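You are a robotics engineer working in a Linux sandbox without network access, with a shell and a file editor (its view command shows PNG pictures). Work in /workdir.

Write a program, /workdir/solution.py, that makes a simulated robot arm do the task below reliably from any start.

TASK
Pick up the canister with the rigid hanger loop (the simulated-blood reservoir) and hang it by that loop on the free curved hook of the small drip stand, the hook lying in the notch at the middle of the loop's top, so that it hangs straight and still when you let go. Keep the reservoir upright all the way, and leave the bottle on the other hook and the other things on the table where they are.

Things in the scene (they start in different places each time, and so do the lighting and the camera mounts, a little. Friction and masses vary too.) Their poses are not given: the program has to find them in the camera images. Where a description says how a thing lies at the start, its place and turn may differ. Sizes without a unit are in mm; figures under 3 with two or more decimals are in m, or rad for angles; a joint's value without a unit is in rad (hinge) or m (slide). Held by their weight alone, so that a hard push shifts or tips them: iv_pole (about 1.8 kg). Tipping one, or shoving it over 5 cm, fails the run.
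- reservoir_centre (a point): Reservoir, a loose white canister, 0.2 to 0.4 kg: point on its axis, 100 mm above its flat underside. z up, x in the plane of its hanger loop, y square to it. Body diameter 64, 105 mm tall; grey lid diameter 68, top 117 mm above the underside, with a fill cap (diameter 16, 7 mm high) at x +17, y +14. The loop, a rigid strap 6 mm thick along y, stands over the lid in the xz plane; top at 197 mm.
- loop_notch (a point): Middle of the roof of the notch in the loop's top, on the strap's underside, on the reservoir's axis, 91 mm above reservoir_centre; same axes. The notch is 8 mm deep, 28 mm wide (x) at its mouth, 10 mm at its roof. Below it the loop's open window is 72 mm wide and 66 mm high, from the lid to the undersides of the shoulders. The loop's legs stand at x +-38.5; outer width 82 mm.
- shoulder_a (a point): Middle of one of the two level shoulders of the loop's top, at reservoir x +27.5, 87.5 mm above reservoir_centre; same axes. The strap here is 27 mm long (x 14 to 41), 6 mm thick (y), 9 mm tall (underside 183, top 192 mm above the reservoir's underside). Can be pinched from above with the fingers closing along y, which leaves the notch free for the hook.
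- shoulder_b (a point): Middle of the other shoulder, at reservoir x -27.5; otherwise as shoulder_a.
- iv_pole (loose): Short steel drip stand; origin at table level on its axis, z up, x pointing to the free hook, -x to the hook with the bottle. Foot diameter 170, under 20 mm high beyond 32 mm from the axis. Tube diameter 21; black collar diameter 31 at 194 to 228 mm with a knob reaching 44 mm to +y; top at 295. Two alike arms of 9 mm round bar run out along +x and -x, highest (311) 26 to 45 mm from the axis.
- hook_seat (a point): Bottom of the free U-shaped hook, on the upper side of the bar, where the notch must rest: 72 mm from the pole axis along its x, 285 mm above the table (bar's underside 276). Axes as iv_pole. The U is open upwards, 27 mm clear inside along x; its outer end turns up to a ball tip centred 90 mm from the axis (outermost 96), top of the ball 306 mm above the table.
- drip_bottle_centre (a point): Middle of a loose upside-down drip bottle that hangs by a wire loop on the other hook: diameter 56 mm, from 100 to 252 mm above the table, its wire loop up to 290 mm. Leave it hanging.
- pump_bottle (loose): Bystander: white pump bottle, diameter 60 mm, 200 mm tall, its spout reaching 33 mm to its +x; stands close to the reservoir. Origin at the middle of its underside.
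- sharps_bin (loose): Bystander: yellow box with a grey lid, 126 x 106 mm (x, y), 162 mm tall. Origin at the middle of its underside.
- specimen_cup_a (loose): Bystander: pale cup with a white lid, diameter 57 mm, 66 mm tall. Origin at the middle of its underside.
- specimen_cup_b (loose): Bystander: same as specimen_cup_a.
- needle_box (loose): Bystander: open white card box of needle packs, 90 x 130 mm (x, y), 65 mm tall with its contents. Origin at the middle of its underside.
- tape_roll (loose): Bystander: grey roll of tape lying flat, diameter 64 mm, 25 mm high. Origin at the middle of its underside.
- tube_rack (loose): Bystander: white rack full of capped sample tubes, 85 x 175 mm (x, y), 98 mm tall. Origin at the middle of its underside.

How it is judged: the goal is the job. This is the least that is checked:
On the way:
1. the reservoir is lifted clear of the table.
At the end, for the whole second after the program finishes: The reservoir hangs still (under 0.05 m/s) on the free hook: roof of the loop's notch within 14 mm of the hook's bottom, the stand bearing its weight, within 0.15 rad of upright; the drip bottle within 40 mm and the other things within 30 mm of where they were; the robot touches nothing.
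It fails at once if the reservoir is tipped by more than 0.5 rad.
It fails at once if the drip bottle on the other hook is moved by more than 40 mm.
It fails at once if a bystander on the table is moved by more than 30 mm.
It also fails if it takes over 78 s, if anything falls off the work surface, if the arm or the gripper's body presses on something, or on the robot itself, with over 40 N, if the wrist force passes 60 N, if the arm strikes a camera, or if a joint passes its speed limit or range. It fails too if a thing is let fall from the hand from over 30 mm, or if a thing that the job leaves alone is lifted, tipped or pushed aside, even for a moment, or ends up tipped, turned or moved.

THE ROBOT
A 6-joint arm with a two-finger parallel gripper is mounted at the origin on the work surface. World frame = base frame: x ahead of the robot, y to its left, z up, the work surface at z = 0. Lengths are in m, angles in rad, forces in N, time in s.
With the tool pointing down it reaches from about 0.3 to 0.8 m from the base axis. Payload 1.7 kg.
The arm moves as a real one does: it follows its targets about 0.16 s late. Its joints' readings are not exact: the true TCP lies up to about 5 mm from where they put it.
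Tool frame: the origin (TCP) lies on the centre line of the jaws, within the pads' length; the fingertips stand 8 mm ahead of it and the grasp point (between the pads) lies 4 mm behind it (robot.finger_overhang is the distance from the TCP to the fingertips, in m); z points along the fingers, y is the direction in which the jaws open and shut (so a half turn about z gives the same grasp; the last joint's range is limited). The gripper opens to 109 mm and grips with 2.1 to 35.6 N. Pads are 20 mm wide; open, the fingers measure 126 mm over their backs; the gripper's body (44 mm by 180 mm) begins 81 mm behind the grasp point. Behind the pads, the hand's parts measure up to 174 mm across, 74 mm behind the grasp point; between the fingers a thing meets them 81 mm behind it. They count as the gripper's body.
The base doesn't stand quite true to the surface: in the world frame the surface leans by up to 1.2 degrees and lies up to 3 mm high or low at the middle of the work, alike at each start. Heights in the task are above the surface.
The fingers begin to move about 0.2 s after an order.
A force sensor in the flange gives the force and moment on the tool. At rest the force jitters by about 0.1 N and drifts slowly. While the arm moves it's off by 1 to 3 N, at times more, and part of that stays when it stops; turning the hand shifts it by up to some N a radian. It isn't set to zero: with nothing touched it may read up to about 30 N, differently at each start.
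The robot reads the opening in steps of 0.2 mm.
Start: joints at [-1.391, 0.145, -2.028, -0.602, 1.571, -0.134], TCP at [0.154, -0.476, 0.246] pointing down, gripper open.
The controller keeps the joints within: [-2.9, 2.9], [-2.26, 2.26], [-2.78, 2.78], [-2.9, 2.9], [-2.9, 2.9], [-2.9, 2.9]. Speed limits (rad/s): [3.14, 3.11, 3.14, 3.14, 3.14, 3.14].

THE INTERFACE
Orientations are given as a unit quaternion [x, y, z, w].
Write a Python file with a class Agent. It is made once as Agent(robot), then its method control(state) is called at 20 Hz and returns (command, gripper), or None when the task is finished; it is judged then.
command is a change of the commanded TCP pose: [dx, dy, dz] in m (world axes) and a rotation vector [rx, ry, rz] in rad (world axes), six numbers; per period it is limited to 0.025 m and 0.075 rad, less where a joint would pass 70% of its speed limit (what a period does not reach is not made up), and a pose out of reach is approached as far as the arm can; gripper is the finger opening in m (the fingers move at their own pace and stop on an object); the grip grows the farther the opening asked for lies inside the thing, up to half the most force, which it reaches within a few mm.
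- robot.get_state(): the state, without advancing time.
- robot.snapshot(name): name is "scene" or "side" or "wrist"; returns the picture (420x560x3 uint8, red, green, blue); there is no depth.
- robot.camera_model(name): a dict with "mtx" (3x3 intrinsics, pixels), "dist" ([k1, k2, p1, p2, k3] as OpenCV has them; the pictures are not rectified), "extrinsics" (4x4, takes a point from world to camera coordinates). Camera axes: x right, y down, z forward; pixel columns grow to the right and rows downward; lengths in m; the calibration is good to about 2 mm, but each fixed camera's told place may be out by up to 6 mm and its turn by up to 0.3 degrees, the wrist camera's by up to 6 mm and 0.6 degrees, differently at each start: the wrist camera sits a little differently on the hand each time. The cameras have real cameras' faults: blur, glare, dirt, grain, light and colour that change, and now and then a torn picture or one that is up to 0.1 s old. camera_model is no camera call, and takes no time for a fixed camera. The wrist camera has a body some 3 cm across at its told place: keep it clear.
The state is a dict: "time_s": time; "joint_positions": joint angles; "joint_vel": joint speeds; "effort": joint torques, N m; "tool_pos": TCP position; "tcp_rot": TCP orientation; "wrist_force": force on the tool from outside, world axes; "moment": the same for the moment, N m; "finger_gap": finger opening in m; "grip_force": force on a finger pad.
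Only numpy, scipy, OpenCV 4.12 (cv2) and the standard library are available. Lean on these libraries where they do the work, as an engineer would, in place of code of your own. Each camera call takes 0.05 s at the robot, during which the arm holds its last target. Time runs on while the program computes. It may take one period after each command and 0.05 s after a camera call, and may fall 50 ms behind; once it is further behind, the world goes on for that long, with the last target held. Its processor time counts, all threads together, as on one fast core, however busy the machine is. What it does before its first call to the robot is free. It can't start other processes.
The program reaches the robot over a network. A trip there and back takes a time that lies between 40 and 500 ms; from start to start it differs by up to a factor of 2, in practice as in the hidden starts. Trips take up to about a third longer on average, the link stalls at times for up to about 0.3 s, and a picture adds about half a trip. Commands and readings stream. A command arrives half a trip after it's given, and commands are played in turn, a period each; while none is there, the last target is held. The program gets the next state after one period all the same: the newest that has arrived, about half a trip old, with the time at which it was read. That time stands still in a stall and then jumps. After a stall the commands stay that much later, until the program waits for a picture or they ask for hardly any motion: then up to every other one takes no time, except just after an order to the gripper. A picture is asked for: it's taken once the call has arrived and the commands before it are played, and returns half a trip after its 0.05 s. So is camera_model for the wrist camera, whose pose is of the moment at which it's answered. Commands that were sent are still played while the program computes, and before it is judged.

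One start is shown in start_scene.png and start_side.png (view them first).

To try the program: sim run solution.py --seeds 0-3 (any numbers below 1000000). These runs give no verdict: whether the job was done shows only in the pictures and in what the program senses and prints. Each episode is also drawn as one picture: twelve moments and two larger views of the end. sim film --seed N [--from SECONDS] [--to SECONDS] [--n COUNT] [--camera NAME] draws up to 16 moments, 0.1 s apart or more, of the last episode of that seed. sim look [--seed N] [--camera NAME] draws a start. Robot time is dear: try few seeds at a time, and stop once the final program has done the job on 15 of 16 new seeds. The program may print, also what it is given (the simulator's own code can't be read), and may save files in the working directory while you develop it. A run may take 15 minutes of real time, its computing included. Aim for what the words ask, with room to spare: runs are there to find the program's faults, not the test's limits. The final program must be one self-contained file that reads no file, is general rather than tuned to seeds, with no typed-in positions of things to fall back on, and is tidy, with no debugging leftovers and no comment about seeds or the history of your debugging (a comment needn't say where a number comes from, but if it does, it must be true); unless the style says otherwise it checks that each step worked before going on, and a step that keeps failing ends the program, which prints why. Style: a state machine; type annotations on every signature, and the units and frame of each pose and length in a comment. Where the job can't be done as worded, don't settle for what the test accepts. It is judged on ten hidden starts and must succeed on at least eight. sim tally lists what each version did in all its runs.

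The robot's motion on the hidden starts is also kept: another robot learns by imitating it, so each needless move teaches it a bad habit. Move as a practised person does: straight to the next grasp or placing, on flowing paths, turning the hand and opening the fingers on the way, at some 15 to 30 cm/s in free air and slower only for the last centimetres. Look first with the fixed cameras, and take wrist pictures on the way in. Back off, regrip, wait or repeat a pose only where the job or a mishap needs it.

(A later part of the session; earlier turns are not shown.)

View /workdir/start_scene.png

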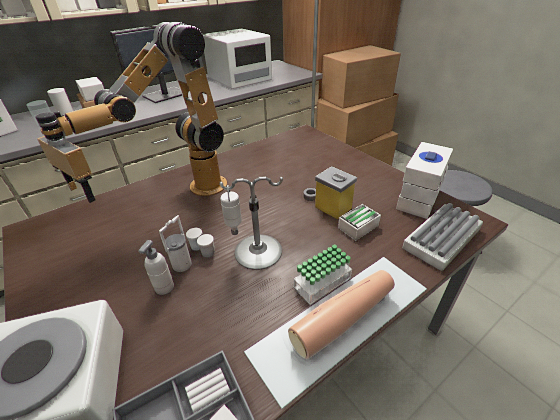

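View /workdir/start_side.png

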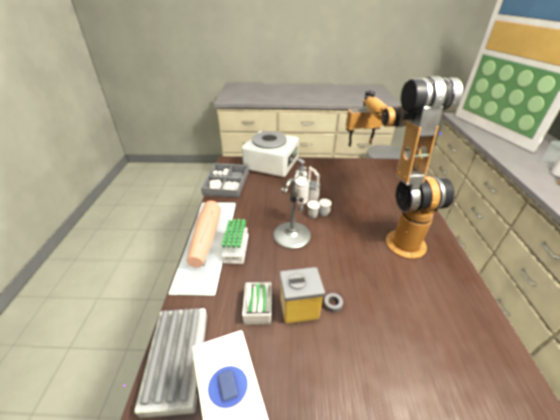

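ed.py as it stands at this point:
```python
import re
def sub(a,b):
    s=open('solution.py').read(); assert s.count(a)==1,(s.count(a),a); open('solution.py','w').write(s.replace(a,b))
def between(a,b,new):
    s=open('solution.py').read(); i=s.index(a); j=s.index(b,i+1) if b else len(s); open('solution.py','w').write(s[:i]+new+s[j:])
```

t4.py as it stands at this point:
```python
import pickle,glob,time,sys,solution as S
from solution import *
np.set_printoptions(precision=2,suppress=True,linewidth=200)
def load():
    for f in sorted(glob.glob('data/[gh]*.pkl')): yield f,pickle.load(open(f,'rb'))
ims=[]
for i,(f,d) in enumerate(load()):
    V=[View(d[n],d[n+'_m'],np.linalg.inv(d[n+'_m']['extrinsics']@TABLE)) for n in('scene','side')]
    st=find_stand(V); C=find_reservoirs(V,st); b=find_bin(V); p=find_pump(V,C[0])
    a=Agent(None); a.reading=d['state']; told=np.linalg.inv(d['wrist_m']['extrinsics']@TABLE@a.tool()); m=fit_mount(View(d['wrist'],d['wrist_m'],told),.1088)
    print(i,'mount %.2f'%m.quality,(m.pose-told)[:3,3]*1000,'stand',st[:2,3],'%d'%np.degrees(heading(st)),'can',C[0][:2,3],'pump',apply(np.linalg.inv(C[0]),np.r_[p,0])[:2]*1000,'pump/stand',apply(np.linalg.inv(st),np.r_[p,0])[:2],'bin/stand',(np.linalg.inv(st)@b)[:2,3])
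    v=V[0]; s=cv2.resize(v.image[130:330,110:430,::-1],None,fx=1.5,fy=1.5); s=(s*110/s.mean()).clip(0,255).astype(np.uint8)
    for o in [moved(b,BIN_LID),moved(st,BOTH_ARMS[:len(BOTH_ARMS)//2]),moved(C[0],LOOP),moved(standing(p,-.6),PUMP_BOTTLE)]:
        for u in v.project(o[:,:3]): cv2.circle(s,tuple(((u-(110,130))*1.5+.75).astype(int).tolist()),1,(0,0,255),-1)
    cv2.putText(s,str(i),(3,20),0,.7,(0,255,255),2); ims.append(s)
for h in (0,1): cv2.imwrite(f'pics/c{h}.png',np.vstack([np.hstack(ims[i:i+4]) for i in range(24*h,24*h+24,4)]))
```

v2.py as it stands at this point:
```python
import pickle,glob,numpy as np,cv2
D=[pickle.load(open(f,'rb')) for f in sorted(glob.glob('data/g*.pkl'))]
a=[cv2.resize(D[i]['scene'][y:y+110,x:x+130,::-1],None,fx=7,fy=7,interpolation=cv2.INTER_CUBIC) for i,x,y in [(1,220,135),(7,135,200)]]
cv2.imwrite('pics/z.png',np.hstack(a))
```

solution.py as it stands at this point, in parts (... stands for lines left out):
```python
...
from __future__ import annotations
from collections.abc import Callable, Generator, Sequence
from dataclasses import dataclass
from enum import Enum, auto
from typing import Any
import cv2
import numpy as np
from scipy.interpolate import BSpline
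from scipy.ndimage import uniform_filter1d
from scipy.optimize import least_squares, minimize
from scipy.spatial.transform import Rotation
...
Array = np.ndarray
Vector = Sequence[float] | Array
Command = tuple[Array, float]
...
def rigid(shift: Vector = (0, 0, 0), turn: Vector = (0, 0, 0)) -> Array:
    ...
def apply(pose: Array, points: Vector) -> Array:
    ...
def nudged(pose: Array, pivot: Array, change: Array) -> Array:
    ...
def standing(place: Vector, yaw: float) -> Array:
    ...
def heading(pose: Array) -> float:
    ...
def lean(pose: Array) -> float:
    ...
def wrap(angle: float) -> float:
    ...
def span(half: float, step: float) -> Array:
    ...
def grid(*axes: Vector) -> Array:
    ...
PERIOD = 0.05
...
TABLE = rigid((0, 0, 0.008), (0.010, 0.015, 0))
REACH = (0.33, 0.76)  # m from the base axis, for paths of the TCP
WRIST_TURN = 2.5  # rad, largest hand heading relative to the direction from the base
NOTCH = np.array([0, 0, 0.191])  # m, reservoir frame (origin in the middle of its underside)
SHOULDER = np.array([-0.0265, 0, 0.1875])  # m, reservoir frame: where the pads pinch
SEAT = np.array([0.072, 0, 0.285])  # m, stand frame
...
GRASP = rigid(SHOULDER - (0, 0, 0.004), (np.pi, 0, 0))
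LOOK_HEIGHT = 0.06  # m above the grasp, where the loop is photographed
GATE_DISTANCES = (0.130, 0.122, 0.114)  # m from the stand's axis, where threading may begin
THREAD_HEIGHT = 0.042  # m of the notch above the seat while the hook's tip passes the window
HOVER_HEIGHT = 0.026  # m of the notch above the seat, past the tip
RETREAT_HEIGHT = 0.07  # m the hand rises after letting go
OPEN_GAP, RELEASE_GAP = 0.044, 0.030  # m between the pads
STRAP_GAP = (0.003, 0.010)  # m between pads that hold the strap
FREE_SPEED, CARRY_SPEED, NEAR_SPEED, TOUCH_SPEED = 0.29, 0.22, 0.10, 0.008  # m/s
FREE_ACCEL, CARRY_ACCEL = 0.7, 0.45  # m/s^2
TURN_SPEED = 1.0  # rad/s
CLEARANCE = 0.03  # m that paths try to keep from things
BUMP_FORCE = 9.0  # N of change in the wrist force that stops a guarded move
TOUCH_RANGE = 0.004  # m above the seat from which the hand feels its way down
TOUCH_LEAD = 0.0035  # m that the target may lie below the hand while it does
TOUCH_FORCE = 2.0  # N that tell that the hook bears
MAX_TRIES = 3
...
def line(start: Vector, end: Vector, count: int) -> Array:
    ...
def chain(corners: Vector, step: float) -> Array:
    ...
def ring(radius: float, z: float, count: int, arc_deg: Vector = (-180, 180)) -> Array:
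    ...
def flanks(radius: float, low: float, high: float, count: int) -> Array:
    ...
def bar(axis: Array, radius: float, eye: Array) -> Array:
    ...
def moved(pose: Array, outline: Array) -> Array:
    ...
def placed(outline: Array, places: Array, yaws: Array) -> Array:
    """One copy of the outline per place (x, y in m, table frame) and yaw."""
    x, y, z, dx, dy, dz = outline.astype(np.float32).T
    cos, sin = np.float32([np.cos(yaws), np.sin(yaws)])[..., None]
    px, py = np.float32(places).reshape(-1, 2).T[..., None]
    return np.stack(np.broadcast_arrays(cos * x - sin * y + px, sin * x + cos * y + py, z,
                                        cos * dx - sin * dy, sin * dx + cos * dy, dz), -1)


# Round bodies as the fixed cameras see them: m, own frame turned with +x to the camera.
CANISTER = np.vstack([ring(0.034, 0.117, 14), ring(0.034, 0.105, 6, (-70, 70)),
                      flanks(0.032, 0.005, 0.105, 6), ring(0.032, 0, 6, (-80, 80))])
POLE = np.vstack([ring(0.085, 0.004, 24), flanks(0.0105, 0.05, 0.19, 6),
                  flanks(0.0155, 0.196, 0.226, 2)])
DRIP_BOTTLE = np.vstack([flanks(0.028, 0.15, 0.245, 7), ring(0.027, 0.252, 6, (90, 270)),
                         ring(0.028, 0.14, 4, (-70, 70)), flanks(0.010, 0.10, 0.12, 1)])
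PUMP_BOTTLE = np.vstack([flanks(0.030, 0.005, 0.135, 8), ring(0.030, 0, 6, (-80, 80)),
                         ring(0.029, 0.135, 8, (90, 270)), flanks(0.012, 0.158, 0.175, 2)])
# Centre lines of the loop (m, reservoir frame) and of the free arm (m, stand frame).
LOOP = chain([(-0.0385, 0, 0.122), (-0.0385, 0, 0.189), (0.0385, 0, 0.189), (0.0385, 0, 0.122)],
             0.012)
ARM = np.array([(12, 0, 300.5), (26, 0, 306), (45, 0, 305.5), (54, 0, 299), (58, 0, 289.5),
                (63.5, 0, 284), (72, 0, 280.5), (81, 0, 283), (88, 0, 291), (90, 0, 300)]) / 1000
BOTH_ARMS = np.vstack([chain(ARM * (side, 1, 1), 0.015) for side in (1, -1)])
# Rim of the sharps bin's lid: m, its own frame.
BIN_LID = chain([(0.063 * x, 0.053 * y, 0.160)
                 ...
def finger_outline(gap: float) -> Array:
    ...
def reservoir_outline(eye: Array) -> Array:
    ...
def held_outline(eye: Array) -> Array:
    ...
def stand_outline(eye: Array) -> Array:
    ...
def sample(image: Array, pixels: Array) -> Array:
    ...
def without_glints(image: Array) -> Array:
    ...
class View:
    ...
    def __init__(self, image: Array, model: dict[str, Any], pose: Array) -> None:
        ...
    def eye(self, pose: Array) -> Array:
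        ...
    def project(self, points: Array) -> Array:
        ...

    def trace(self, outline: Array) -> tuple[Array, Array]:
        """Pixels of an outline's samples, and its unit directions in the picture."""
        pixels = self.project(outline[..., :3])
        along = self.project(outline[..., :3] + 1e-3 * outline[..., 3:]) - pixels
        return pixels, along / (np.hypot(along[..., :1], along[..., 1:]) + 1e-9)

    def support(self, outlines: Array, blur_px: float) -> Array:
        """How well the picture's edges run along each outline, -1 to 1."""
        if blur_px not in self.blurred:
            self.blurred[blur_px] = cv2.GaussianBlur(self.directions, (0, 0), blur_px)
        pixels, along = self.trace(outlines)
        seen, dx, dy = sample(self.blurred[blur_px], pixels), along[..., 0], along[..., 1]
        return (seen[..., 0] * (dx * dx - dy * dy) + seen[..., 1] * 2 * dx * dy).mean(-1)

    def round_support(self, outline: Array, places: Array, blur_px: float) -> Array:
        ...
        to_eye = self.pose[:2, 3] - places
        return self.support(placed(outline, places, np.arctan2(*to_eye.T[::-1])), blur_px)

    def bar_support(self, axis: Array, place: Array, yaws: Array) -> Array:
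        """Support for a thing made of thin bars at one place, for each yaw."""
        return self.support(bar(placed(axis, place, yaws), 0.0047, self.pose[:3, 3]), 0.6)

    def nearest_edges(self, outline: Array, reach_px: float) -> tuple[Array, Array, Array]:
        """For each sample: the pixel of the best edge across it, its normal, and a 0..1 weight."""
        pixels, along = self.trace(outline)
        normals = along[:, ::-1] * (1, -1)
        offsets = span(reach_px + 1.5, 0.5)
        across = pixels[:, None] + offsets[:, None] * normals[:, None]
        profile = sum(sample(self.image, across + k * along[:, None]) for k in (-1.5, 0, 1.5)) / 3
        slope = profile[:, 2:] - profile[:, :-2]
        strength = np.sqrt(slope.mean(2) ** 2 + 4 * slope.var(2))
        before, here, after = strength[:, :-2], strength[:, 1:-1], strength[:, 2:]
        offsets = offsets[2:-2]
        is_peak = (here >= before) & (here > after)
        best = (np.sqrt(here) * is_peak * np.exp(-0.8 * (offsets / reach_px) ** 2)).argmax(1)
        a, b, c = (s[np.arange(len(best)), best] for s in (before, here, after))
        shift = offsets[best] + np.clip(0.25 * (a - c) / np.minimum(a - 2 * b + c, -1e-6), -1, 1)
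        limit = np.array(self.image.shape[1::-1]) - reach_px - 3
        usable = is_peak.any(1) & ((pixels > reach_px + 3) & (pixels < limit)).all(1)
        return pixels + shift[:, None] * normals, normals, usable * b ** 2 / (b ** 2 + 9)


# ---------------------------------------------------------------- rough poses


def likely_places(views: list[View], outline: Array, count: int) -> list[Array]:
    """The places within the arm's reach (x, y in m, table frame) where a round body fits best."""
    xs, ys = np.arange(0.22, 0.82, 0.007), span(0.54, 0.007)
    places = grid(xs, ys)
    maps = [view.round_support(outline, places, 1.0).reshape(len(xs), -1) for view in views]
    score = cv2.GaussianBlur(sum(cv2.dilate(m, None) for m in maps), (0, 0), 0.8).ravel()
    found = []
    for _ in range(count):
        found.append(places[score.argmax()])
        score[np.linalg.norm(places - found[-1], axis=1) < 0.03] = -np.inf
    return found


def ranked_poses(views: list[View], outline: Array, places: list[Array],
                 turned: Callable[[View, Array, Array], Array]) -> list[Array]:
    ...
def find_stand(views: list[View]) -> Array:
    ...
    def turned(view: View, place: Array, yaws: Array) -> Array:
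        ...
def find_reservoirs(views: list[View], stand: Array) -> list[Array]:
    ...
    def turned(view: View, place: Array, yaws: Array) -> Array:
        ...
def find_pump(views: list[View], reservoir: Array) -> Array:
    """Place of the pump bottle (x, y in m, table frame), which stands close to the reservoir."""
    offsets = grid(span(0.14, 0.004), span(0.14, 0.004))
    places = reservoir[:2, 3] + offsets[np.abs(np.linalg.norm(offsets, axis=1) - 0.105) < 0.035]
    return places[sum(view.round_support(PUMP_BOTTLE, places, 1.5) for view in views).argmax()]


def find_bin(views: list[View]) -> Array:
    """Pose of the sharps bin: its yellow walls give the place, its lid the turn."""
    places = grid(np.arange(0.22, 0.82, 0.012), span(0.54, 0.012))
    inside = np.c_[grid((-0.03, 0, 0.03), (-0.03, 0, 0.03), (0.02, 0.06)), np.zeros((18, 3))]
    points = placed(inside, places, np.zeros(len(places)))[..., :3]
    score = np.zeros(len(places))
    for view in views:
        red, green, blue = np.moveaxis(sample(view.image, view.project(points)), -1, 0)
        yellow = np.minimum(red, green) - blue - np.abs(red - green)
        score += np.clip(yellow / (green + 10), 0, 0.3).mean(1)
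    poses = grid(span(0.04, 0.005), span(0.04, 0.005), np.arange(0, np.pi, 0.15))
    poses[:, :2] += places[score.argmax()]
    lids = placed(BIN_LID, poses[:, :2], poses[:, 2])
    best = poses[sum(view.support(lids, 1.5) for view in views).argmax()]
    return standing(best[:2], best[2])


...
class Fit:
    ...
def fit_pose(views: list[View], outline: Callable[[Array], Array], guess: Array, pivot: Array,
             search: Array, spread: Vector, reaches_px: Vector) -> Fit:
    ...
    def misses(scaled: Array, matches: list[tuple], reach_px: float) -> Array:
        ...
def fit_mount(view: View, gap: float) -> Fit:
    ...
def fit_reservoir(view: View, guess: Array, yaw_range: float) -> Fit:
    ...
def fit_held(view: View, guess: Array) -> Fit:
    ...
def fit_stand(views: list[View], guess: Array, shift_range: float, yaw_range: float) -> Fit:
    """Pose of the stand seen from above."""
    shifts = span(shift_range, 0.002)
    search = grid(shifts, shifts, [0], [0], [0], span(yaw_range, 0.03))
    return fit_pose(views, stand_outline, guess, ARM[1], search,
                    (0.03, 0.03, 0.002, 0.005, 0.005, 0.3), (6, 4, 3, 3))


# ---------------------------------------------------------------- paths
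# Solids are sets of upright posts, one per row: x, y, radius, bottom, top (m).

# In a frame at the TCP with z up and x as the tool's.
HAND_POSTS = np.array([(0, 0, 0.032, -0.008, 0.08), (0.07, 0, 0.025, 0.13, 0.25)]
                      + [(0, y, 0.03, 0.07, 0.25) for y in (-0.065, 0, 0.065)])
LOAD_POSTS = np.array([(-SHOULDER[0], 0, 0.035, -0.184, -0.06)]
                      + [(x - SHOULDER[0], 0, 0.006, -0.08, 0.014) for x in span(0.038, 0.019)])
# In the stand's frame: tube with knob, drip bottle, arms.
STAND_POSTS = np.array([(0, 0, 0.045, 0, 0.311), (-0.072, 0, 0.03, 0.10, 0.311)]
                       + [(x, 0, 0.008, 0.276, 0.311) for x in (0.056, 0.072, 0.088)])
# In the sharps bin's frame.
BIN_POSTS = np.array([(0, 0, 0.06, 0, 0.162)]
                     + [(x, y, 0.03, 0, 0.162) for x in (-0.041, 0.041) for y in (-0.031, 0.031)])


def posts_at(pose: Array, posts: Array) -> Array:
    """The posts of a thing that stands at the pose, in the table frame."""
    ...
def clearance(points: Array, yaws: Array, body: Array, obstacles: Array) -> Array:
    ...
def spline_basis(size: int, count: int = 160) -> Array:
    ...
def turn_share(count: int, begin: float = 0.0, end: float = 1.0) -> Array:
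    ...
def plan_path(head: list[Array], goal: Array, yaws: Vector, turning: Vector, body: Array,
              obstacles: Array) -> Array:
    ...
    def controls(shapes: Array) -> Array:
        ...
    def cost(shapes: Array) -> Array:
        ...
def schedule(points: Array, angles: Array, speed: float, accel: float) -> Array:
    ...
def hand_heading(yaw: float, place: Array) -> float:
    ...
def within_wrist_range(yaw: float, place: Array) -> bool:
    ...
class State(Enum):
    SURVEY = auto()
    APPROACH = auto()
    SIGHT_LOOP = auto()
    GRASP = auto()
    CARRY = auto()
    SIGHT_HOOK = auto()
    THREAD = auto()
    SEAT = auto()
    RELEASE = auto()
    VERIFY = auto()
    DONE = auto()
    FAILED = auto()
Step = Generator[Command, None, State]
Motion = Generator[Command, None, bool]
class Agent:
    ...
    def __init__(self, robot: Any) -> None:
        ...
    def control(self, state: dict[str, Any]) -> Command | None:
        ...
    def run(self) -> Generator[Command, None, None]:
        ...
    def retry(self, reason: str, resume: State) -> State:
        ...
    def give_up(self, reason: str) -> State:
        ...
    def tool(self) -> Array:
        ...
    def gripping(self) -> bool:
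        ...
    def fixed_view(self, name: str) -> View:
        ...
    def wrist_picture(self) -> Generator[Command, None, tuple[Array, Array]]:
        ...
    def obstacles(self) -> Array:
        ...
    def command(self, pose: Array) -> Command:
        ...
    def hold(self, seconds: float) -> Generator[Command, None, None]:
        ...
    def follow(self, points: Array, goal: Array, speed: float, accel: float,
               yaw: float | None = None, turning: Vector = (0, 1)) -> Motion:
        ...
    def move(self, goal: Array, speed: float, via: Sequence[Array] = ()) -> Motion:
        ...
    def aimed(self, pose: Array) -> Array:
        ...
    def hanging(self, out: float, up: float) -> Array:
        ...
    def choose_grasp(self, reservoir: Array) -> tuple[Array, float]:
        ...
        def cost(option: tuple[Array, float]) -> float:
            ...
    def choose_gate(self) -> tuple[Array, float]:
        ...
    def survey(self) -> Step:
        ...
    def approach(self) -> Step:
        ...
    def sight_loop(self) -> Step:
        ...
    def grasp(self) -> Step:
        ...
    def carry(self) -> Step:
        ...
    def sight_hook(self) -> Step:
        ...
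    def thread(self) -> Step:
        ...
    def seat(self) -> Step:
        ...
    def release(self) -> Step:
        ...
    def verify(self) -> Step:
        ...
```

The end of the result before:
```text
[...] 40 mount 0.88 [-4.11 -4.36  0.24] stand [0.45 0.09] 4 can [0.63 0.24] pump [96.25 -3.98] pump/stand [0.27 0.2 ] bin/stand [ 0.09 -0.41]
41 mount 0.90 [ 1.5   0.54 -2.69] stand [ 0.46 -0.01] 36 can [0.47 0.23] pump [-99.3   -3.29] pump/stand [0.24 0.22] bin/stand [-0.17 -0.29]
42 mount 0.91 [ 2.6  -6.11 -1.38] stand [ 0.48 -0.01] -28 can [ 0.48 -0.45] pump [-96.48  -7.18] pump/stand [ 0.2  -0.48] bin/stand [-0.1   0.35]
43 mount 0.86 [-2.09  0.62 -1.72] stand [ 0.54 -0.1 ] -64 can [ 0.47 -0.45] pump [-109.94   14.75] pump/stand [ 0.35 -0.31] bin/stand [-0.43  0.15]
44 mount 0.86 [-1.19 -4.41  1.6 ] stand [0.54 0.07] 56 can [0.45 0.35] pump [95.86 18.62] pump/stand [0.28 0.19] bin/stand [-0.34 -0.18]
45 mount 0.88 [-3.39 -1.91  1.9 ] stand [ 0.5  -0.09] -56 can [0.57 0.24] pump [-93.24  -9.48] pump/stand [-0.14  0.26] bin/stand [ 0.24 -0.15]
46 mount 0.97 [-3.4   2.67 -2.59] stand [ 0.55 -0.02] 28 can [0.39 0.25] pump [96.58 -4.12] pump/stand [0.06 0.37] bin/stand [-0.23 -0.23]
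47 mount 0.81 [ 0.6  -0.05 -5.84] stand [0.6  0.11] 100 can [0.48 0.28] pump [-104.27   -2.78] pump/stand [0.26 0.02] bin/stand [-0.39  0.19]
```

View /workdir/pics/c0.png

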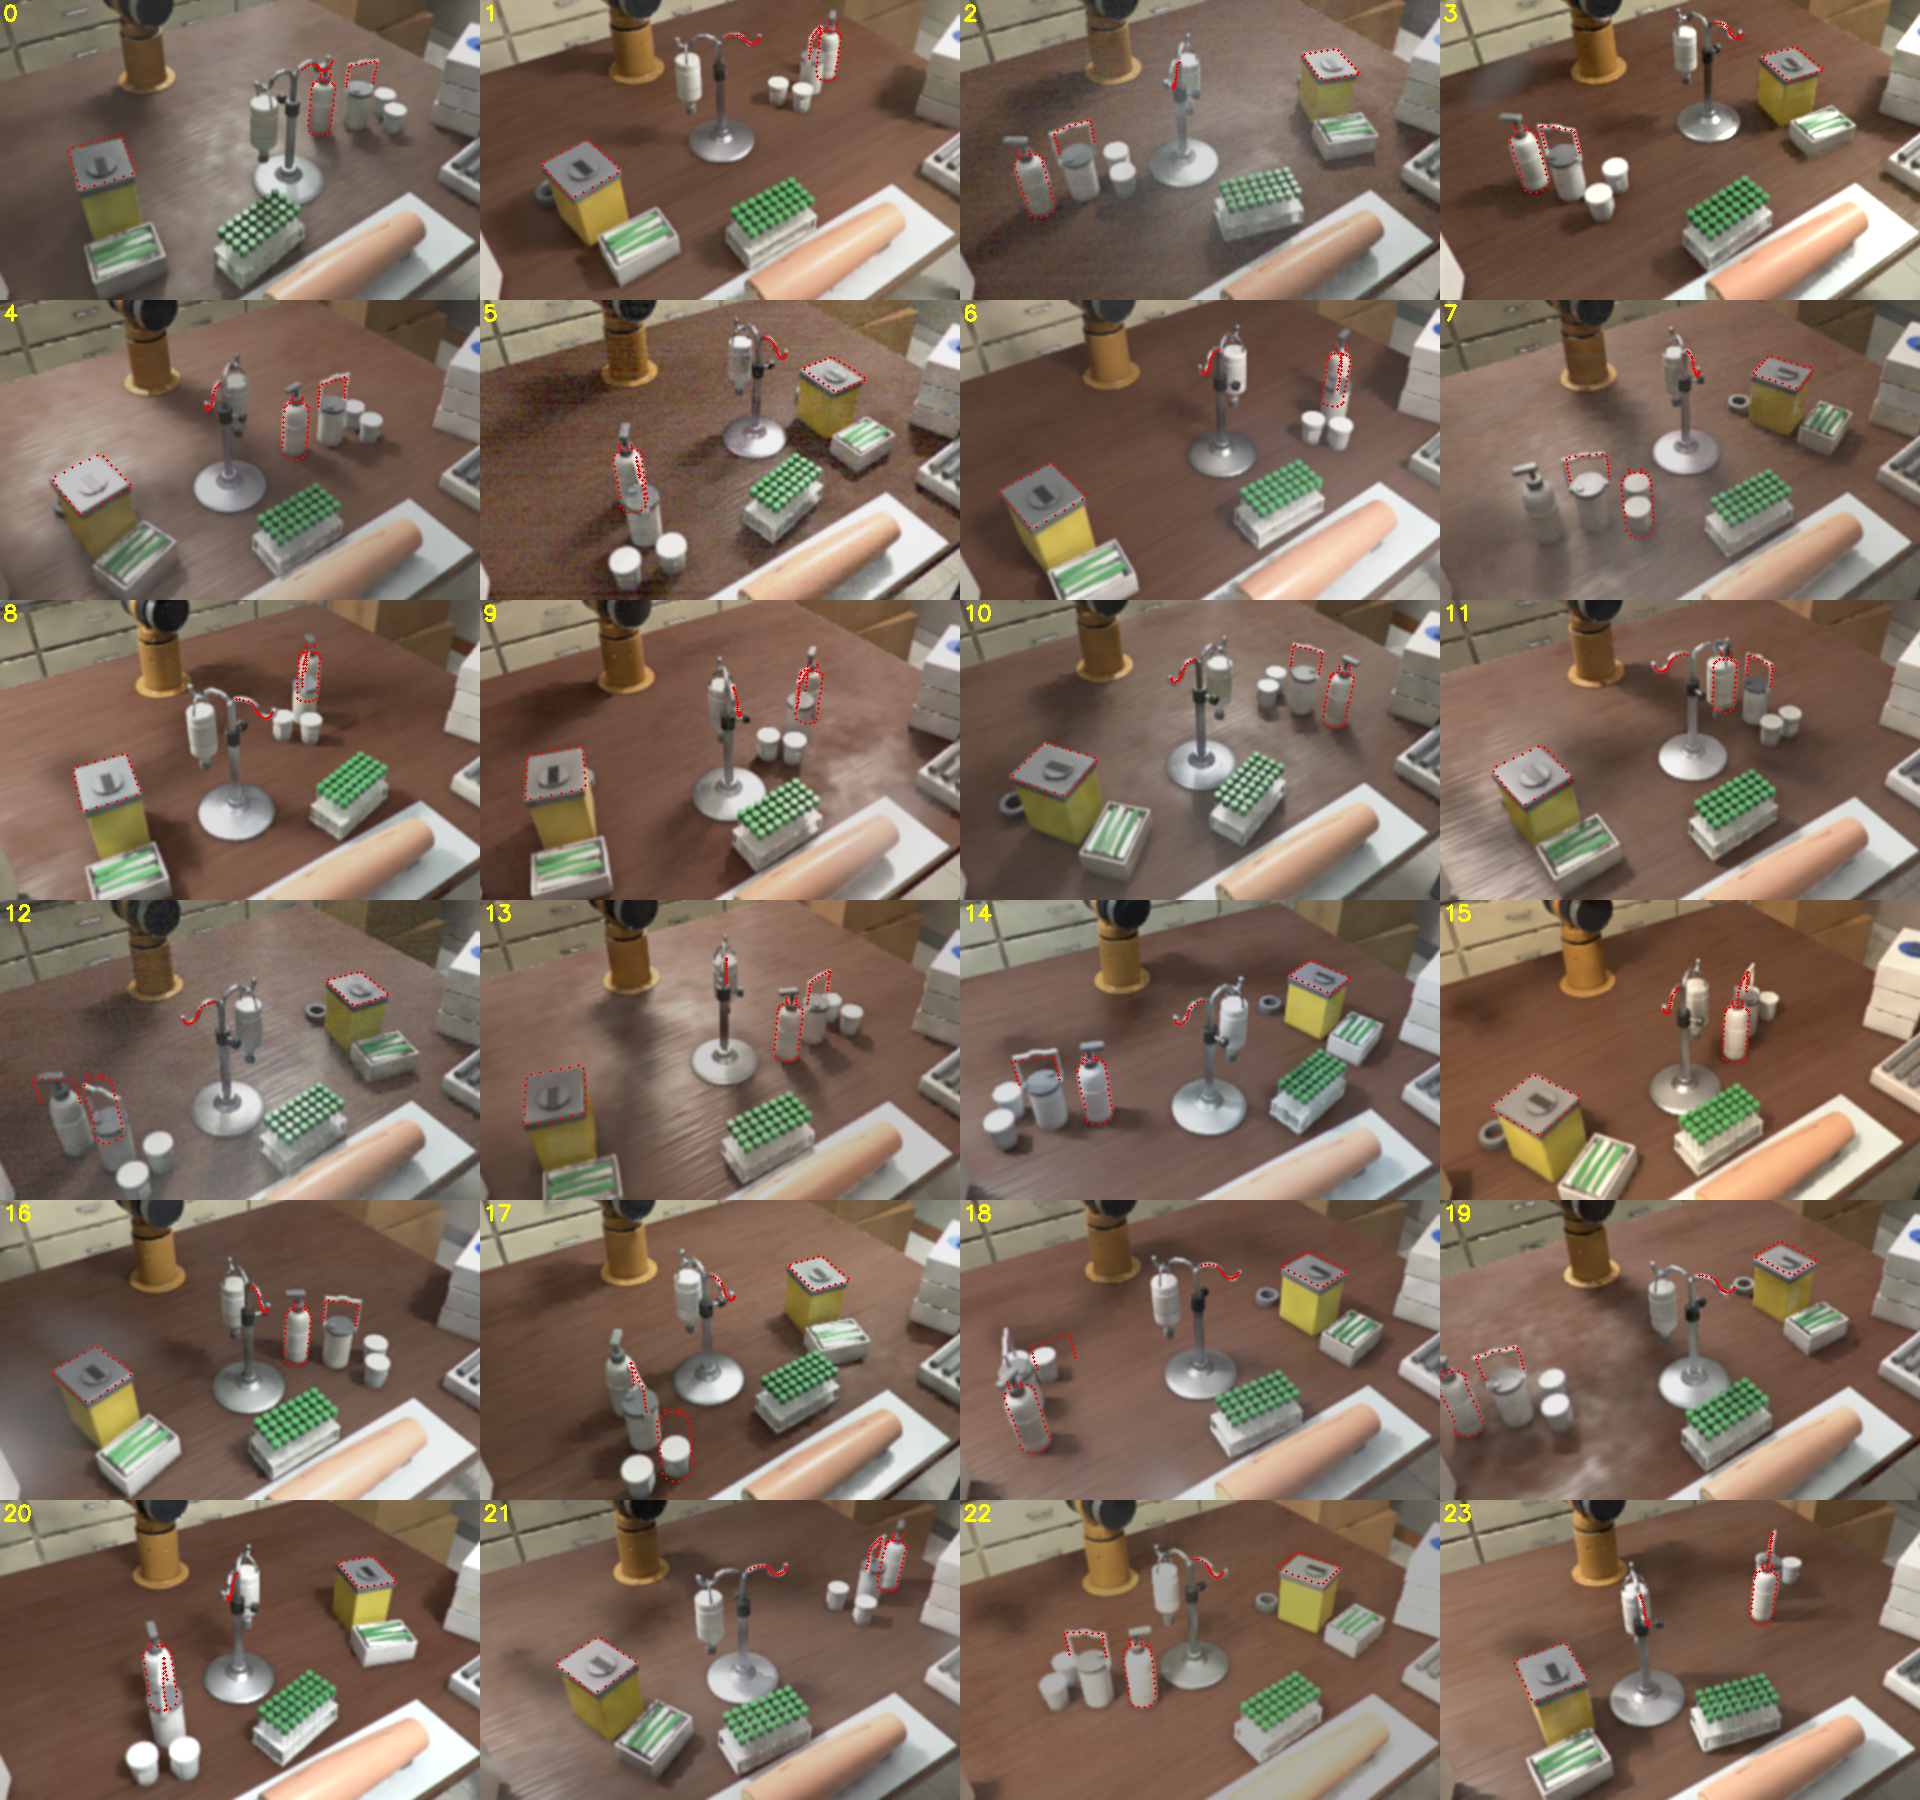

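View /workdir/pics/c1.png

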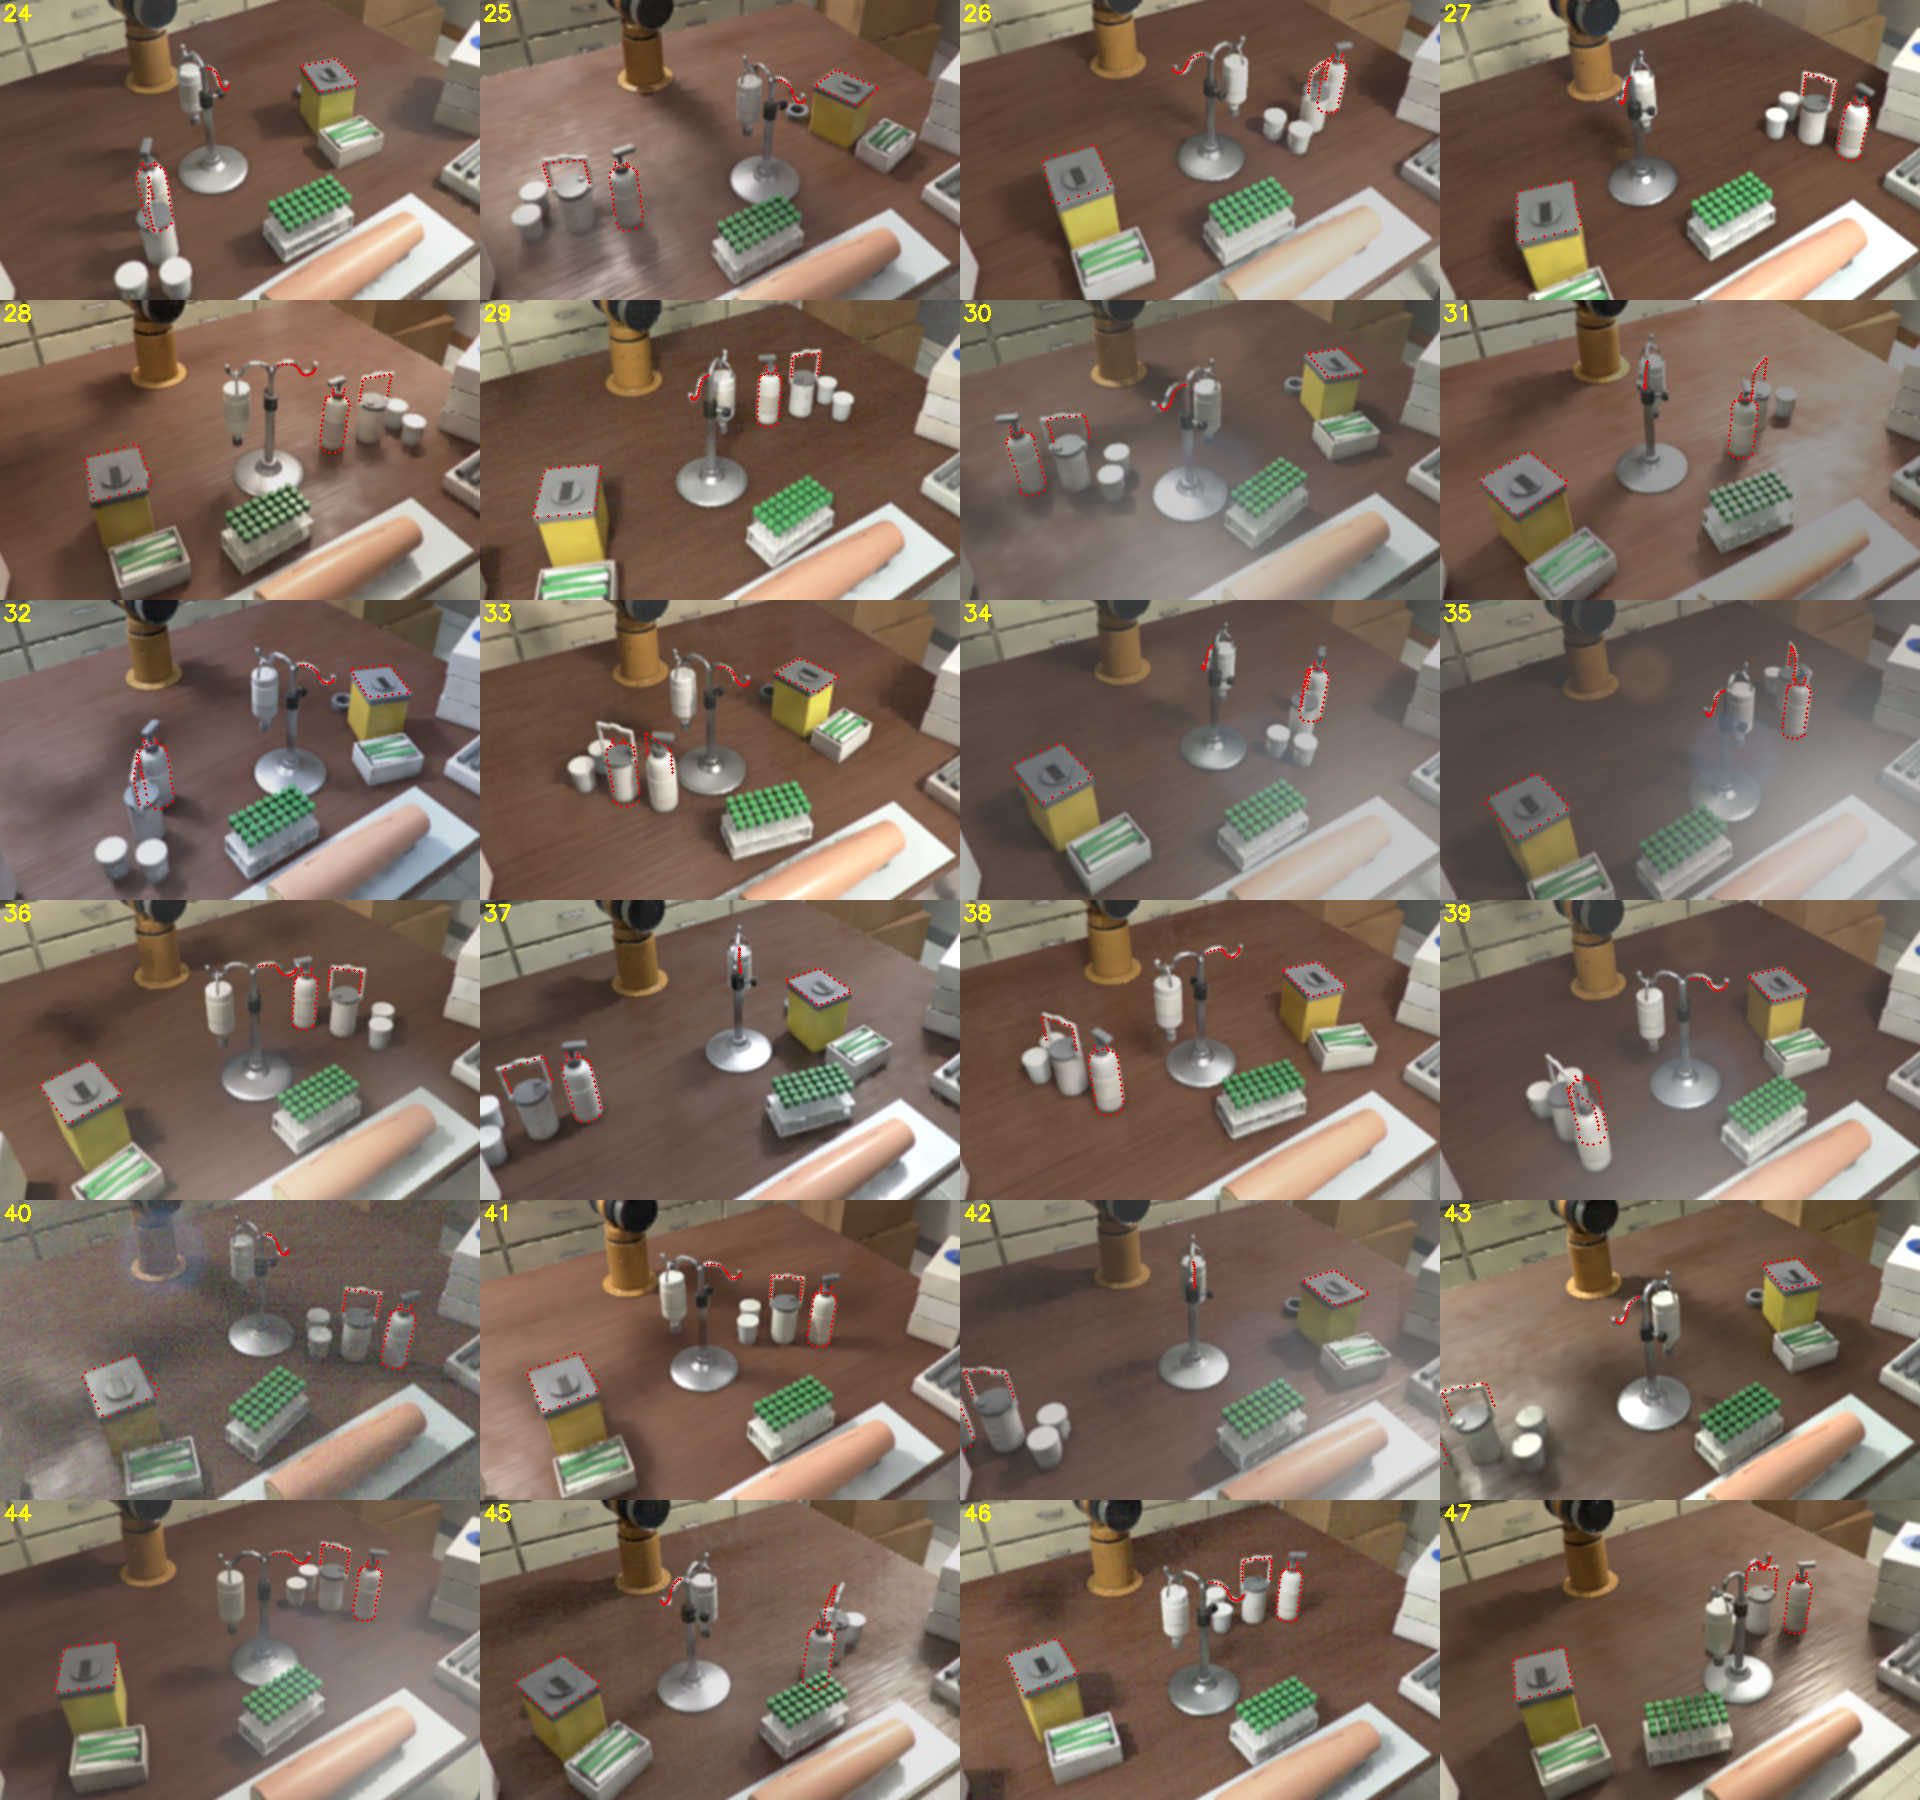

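```bash
cd /workdir; cat > t5.py <<'E'
import pickle,glob
from solution import *
D=[pickle.load(open(f,'rb')) for f in sorted(glob.glob('data/[gh]*.pkl'))]
acc={}
for i,d in enumerate(D):
    if i in(7,12,15,17,18,33,39): continue
    V=[View(d[n],d[n+'_m'],np.linalg.inv(d[n+'_m']['extrinsics']@TABLE)) for n in('scene','side')]
    st=find_stand(V); C=find_reservoirs(V,st)[0]; p=find_pump(V,C)
    for nm,xy,o in(('pump',p,PUMP_BOTTLE),('can',C[:2,3],CANISTER)):
        for k,v in enumerate(V):
            near=xy+grid(span(.008,.001),span(.008,.001)); s=v.round_support(o,near,.6); q=near[s.argmax()]
            if s.max()<.5: continue
            e=v.pose[:2,3]-q; e/=np.linalg.norm(e); g=grid(np.arange(.23,-.05,-.0004),np.arange(-.06,.06,.0004))
            P=np.c_[q+g[:,1:]*[-e[1],e[0]],g[:,0]].reshape(700,-1,3); im=sample(v.image,v.project(P)); acc.setdefault((nm,k),[]).append(im/im.mean())
o=np.hstack([np.mean(a,0) for k,a in sorted(acc.items())])[...,::-1]; o=(o*110).clip(0,255).astype(np.uint8).copy()
for z in range(0,230,20): y=int((230-z)/.4); [cv2.line(o,(x,y),(x+20,y),(0,255,255)) for x in range(0,1200,300)]; cv2.putText(o,str(z),(22,y+4),0,.4,(0,255,255))
cv2.imwrite('pics/z.png',o); print({k:len(a) for k,a in acc.items()})
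E
OPENBLAS_NUM_THREADS=1 python3 t5.py
```

View /workdir/pics/z.png

```text
{('pump', 1): 25, ('can', 0): 26, ('can', 1): 19, ('pump', 0): 19}
```

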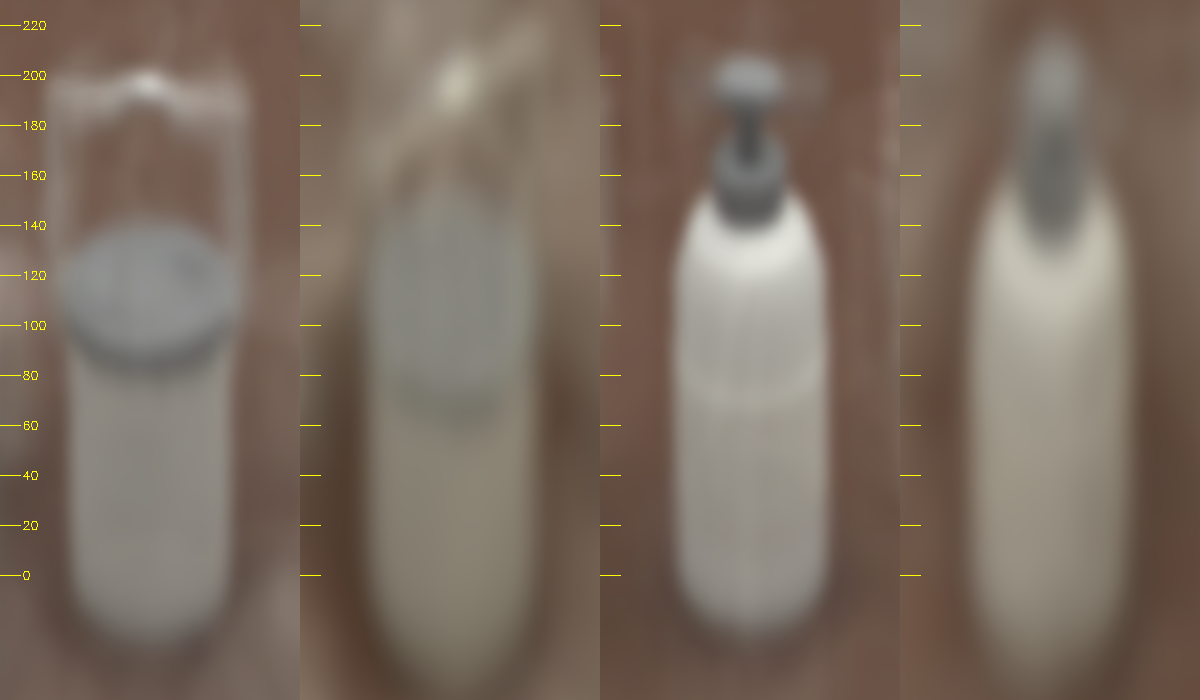

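```bash
cd /workdir; python3 - <<'E'
from ed import *
between("PUMP_BOTTLE = ","# Centre lines",'''PUMP_BOTTLE = np.vstack([flanks(0.030, 0.005, 0.122, 7), ring(0.029, 0, 6, (-80, 80)),
                         ring(0.027, 0.132, 3, (90, 140)), ring(0.027, 0.132, 3, (220, 270)),
                         ring(0.014, 0.147, 5, (-80, 80)), flanks(0.014, 0.152, 0.170, 3),
                         flanks(0.005, 0.178, 0.190, 1)])
''')
between("    def support(","    def nearest_edges",'''    def support(self, outlines: Array, blur_px: float, screens: Vector = ()) -> Array:
        """How well the picture's edges run along each outline, -1 to 1.

        Samples behind the screens (posts, table frame) count as faint evidence whatever is seen.
        """
        if blur_px not in self.blurred:
            self.blurred[blur_px] = cv2.GaussianBlur(self.directions, (0, 0), blur_px)
        pixels, along = self.trace(outlines)
        seen, dx, dy = sample(self.blurred[blur_px], pixels), along[..., 0], along[..., 1]
        score = seen[..., 0] * (dx * dx - dy * dy) + seen[..., 1] * 2 * dx * dy
        for screen in screens:
            score[self.hidden(outlines[..., :3], screen)] = 0.2
        return score.mean(-1)

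    def hidden(self, points: Array, post: Vector) -> Array:
        """Which points (m, table frame) the post hides from the camera."""
        x, y, radius, bottom, top = post
        ray, offset = self.pose[:3, 3] - points, points - (x, y, 0)
        share = -(offset * ray)[..., :2].sum(-1) / (ray[..., :2] ** 2).sum(-1)
        px, py, pz = np.moveaxis(offset + share[..., None] * ray, -1, 0)
        return ((share > 0) & (np.hypot(px, py) < radius + 0.004)
                & (pz > bottom - 0.015) & (pz < top + 0.015))

    def round_support(self, outline: Array, places: Array, blur_px: float,
                      screens: Vector = ()) -> Array:
        """Support for a round body at each place (x, y in m, table frame)."""
        facing = np.arctan2(*(self.pose[:2, 3] - places).T[::-1])
        return self.support(placed(outline, places, facing), blur_px, screens)

    def bar_support(self, axis: Array, place: Array, yaws: Array) -> Array:
        """Support for a thing made of thin bars at one place, for each yaw."""
        return self.support(bar(placed(axis, place, yaws), 0.0047, self.pose[:3, 3]), 0.6)

''')
between("def likely_places","def find_bin",'''def peaks(places: Array, score: Array, count: int, apart: float) -> list[Array]:
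    """The places (x, y in m) of the highest scores that lie at least `apart` (m) from each other."""
    score, found = score.copy(), []
    for _ in range(count):
        found.append(places[score.argmax()])
        score[np.linalg.norm(places - found[-1], axis=1) < apart] = -np.inf
    return found


def likely_places(views: list[View], outline: Array, count: int) -> list[Array]:
    """The places within the arm's reach (x, y in m, table frame) where a round body fits best."""
    xs, ys = np.arange(0.22, 0.78, 0.007), span(0.6, 0.007)
    places = grid(xs, ys)
    maps = [view.round_support(outline, places, 1.0).reshape(len(xs), -1) for view in views]
    score = cv2.GaussianBlur(sum(cv2.dilate(m, None) for m in maps), (0, 0), 0.8)
    return peaks(places, score.ravel(), count, 0.02)


def best_spot(view: View, outline: Array, place: Array) -> Array:
    """Where near the place (x, y in m, table frame) this camera, with its own error, sees a body."""
    near = place + grid(span(0.008, 0.002), span(0.008, 0.002))
    return near[view.round_support(outline, near, 0.6).argmax()][None]


def find_stand(views: list[View]) -> tuple[Array, float]:
    """Rough pose of the stand and its support; the drip bottle tells which hook is free."""
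    yaws, found = span(np.pi, np.radians(3)), []
    for place in likely_places(views, POLE, 3):
        spots = [best_spot(view, POLE, place) for view in views]
        hooks = SEAT[0] * np.c_[np.cos(yaws), np.sin(yaws)]
        score = np.mean([view.round_support(POLE, spot, 0.6) / 2
                         + view.round_support(DRIP_BOTTLE, spot - hooks, 1.0) / 4
                         + view.bar_support(BOTH_ARMS, spot, yaws) / 4
                         for view, spot in zip(views, spots)], 0)
        found.append((standing(np.mean(spots, (0, 1)), yaws[score.argmax()]), float(score.max())))
    return max(found, key=lambda item: item[1])


def pump_support(views: list[View], reservoir: Array, stand: Array) -> tuple[Array, Array]:
    """Places close to the reservoir (x, y in m, table frame) and the pump bottle's support there."""
    offsets = grid(span(0.135, 0.005), span(0.135, 0.005))
    places = reservoir[:2, 3] + offsets[np.abs(np.linalg.norm(offsets, axis=1) - 0.105) < 0.028]
    screens = np.vstack([posts_at(reservoir, CANISTER_POST), posts_at(stand, DRIP_POST)])
    return places, sum(view.round_support(PUMP_BOTTLE, places, 1.0, screens) for view in views)


def find_pumps(views: list[View], reservoir: Array, stand: Array) -> Array:
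    """Posts (table frame) at the pump bottle's place, and at the next best if that is a rival."""
    places, score = pump_support(views, reservoir, stand)
    likely = score >= score.max() - 0.15
    found = peaks(places[likely], score[likely], 2, 0.04)
    return np.vstack([posts_at(standing(place, 0), PUMP_POST) for place in found])


def find_reservoirs(views: list[View], stand: Array) -> list[Array]:
    """Rough poses that the reservoir may have, best first.

    Each is judged together with the pump bottle beside it, which resembles it and may hide it.
    """
    yaws, found = np.radians(np.arange(0, 180, 5)), []
    for place in likely_places(views, CANISTER, 14):
        if np.linalg.norm(place - stand[:2, 3]) < 0.12:
            continue
        spots = [best_spot(view, CANISTER, place) for view in views]
        loop = sum(view.bar_support(LOOP, spot, yaws) for view, spot in zip(views, spots))
        pose = standing(np.mean(spots, (0, 1)), yaws[loop.argmax()])
        places, pump = pump_support(views, pose, stand)
        screens = np.vstack([posts_at(standing(places[pump.argmax()], 0), PUMP_POST) - SPOUT,
                             posts_at(stand, DRIP_POST)])
        body = sum(view.round_support(CANISTER, spot, 0.6, screens)[0]
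                   for view, spot in zip(views, spots))
        found.append((body + 0.8 * loop.max() + pump.max(), pose))
    return [pose for _, pose in sorted(found, key=lambda item: -item[0])]


''')
sub(", PUMP_POST) - SPOUT,",", PUMP_BODY_POST),")
sub("# In the sharps bin's frame.","""DRIP_POST = STAND_POSTS[1:2]
# In their own frames: the reservoir's body, and the pump bottle with and without its head.
CANISTER_POST = np.array([(0, 0, 0.034, 0, 0.117)])
PUMP_POST = np.array([(0, 0, 0.036, 0, 0.2)])
PUMP_BODY_POST = np.array([(0, 0, 0.03, 0, 0.135)])
# In the sharps bin's frame.""")
sub("(-0.072, 0, 0.03, 0.10, 0.311)]","(-0.072, 0, 0.03, 0.10, 0.311)]")
sub("DRIP_POST = STAND_POSTS[1:2]","DRIP_POST = np.array([(-0.072, 0, 0.028, 0.14, 0.252)])")
sub("np.arange(0.22, 0.82, 0.012), span(0.54, 0.012)","np.arange(0.22, 0.78, 0.012), span(0.6, 0.012)")
E
sed -i 's/st=find_stand(V); C=find_reservoirs(V,st); b=find_bin(V); p=find_pump(V,C\[0\])/t=time.process_time(); st,sq=find_stand(V); C=find_reservoirs(V,st); b=find_bin(V); PP=find_pumps(V,C[0],st); p=PP[0,:2]; t=time.process_time()-t/; s/print(i,.*/print(i,"%.2fs %.2f"%(t,sq),C[0][:2,3],"pumps",apply(np.linalg.inv(C[0]),PP[:,:3])[:,:2].ravel()*1000)/' t4.py; OPENBLAS_NUM_THREADS=1 python3 t4.py
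```

```text
0 1.03s 0.50 [0.53 0.36] pumps [-100.82    9.22 -102.12   14.05]
1 1.05s 0.65 [0.39 0.37] pumps [ 95.44 -14.69  91.11 -12.19]
2 1.17s 0.45 [ 0.41 -0.26] pumps [-100.    5. -100.   10.]
3 1.17s 0.59 [ 0.44 -0.26] pumps [-96.02   2.25 -99.85   5.46]
4 1.03s 0.50 [0.52 0.27] pumps [-100.93    6.23  -96.82   16.63]
5 1.10s 0.47 [ 0.59 -0.23] pumps [94.35 14.93 99.18 16.22]
6 0.82s 0.57 [0.56 0.37] pumps [99.23  1.58 98.62  8.63]
7 1.07s 0.52 [ 0.53 -0.23] pumps [-102.52  -10.71   90.98   27.79]
8 1.02s 0.58 [0.4  0.24] pumps [113.14  -0.   109.6    3.54]
9 1.02s 0.53 [0.51 0.26] pumps [97.08 -0.83 95.85  6.13]
10 0.93s 0.50 [0.5  0.36] pumps [103.    -3.9   98.47  -1.78]
11 1.07s 0.53 [0.44 0.26] pumps [ -99.53   -4.39 -102.12  -14.05]
12 1.16s 0.46 [ 0.48 -0.39] pumps [ 86.43 -18.83  68.4   41.79]
13 1.19s 0.51 [0.52 0.28] pumps [-101.95   -2.33 -106.01    3.46]
14 1.19s 0.56 [ 0.47 -0.35] pumps [103.06   1.73  96.94   5.27]
15 1.15s 0.49 [0.47 0.24] pumps [-92.98  -2.04 -90.12   2.06]
16 1.09s 0.53 [0.59 0.21] pumps [-98.99  -0.   -98.99   7.07]
17 1.04s 0.56 [ 0.6  -0.24] pumps [ 93.56  16.5  -90.08 -36.19]
18 1.03s 0.59 [0.65 0.6 ] pumps [ 10.61  80.7   28.4  121.73]
19 1.06s 0.59 [ 0.44 -0.37] pumps [ -99.63   17.97 -100.5    22.9 ]
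20 1.05s 0.57 [ 0.59 -0.23] pumps [121.44  23.52 125.97  25.64]
21 1.08s 0.59 [0.49 0.49] pumps [110.21 -18.83 110.21 -18.83]
22 1.09s 0.57 [ 0.45 -0.24] pumps [103.68   8.67 100.47  12.5 ]
23 1.15s 0.57 [0.38 0.35] pumps [-95.46  -3.54 -91.92  -0.  ]
24 1.05s 0.62 [ 0.61 -0.25] pumps [ 96.36   6.31 100.89   8.43]
25 1.05s 0.60 [ 0.49 -0.35] pumps [107.54   6.01 101.2   19.6 ]
26 1.03s 0.56 [0.55 0.31] pumps [100.82   9.22  97.29  15.34]
27 1.10s 0.52 [0.58 0.36] pumps [100.89  -8.43  98.47  -1.78]
28 1.03s 0.54 [0.57 0.34] pumps [-97.9    8.12 -93.84  13.92]
29 1.10s 0.55 [0.4  0.33] pumps [-100.81  -15.41 -107.22  -12.42]
30 1.07s 0.50 [ 0.39 -0.27] pumps [-104.66    9.79 -106.37   14.49]
31 0.95s 0.51 [0.46 0.23] pumps [-103.61   -9.46  -96.78   -7.63]
32 1.09s 0.58 [ 0.56 -0.27] pumps [ 94.95 -14.46  99.28 -11.96]
33 1.22s 0.60 [ 0.46 -0.23] pumps [95.4   4.8  91.57  8.01]
34 1.01s 0.52 [0.53 0.26] pumps [104.3  -15.72 100.47 -12.5 ]
35 0.99s 0.38 [0.45 0.4 ] pumps [-98.31  -7.8  -94.21  -4.93]
36 1.13s 0.57 [0.52 0.28] pumps [ -96.64    9.29 -100.47   12.5 ]
37 1.24s 0.56 [ 0.42 -0.41] pumps [89.5  10.7  88.63 15.63]
38 1.27s 0.60 [ 0.41 -0.28] pumps [105.44   2.63 101.11   5.13]
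39 1.08s 0.61 [ 0.58 -0.27] pumps [-119.79   16.57  -88.13   96.08]
40 1.18s 0.47 [0.63 0.24] pumps [96.02 -2.25 95.4   4.8 ]
41 1.17s 0.59 [0.47 0.23] pumps [99.23 -1.58 96.02  2.25]
42 1.11s 0.63 [ 0.48 -0.45] pumps [-95.44 -11.89 -98.31  -7.8 ]
43 1.20s 0.56 [ 0.47 -0.45] pumps [-104.66    9.79   85.02  -43.55]
44 1.17s 0.61 [0.45 0.35] pumps [95.75 16.04 93.64 11.51]
45 1.16s 0.54 [0.58 0.24] pumps [-95.85  -6.13  83.56 -46.3 ]
46 1.06s 0.60 [0.39 0.25] pumps [98.25 -6.81 93.55 -8.52]
47 1.23s 0.52 [0.48 0.28] pumps [ 99.95  -3.26 101.17   3.7 ]
```

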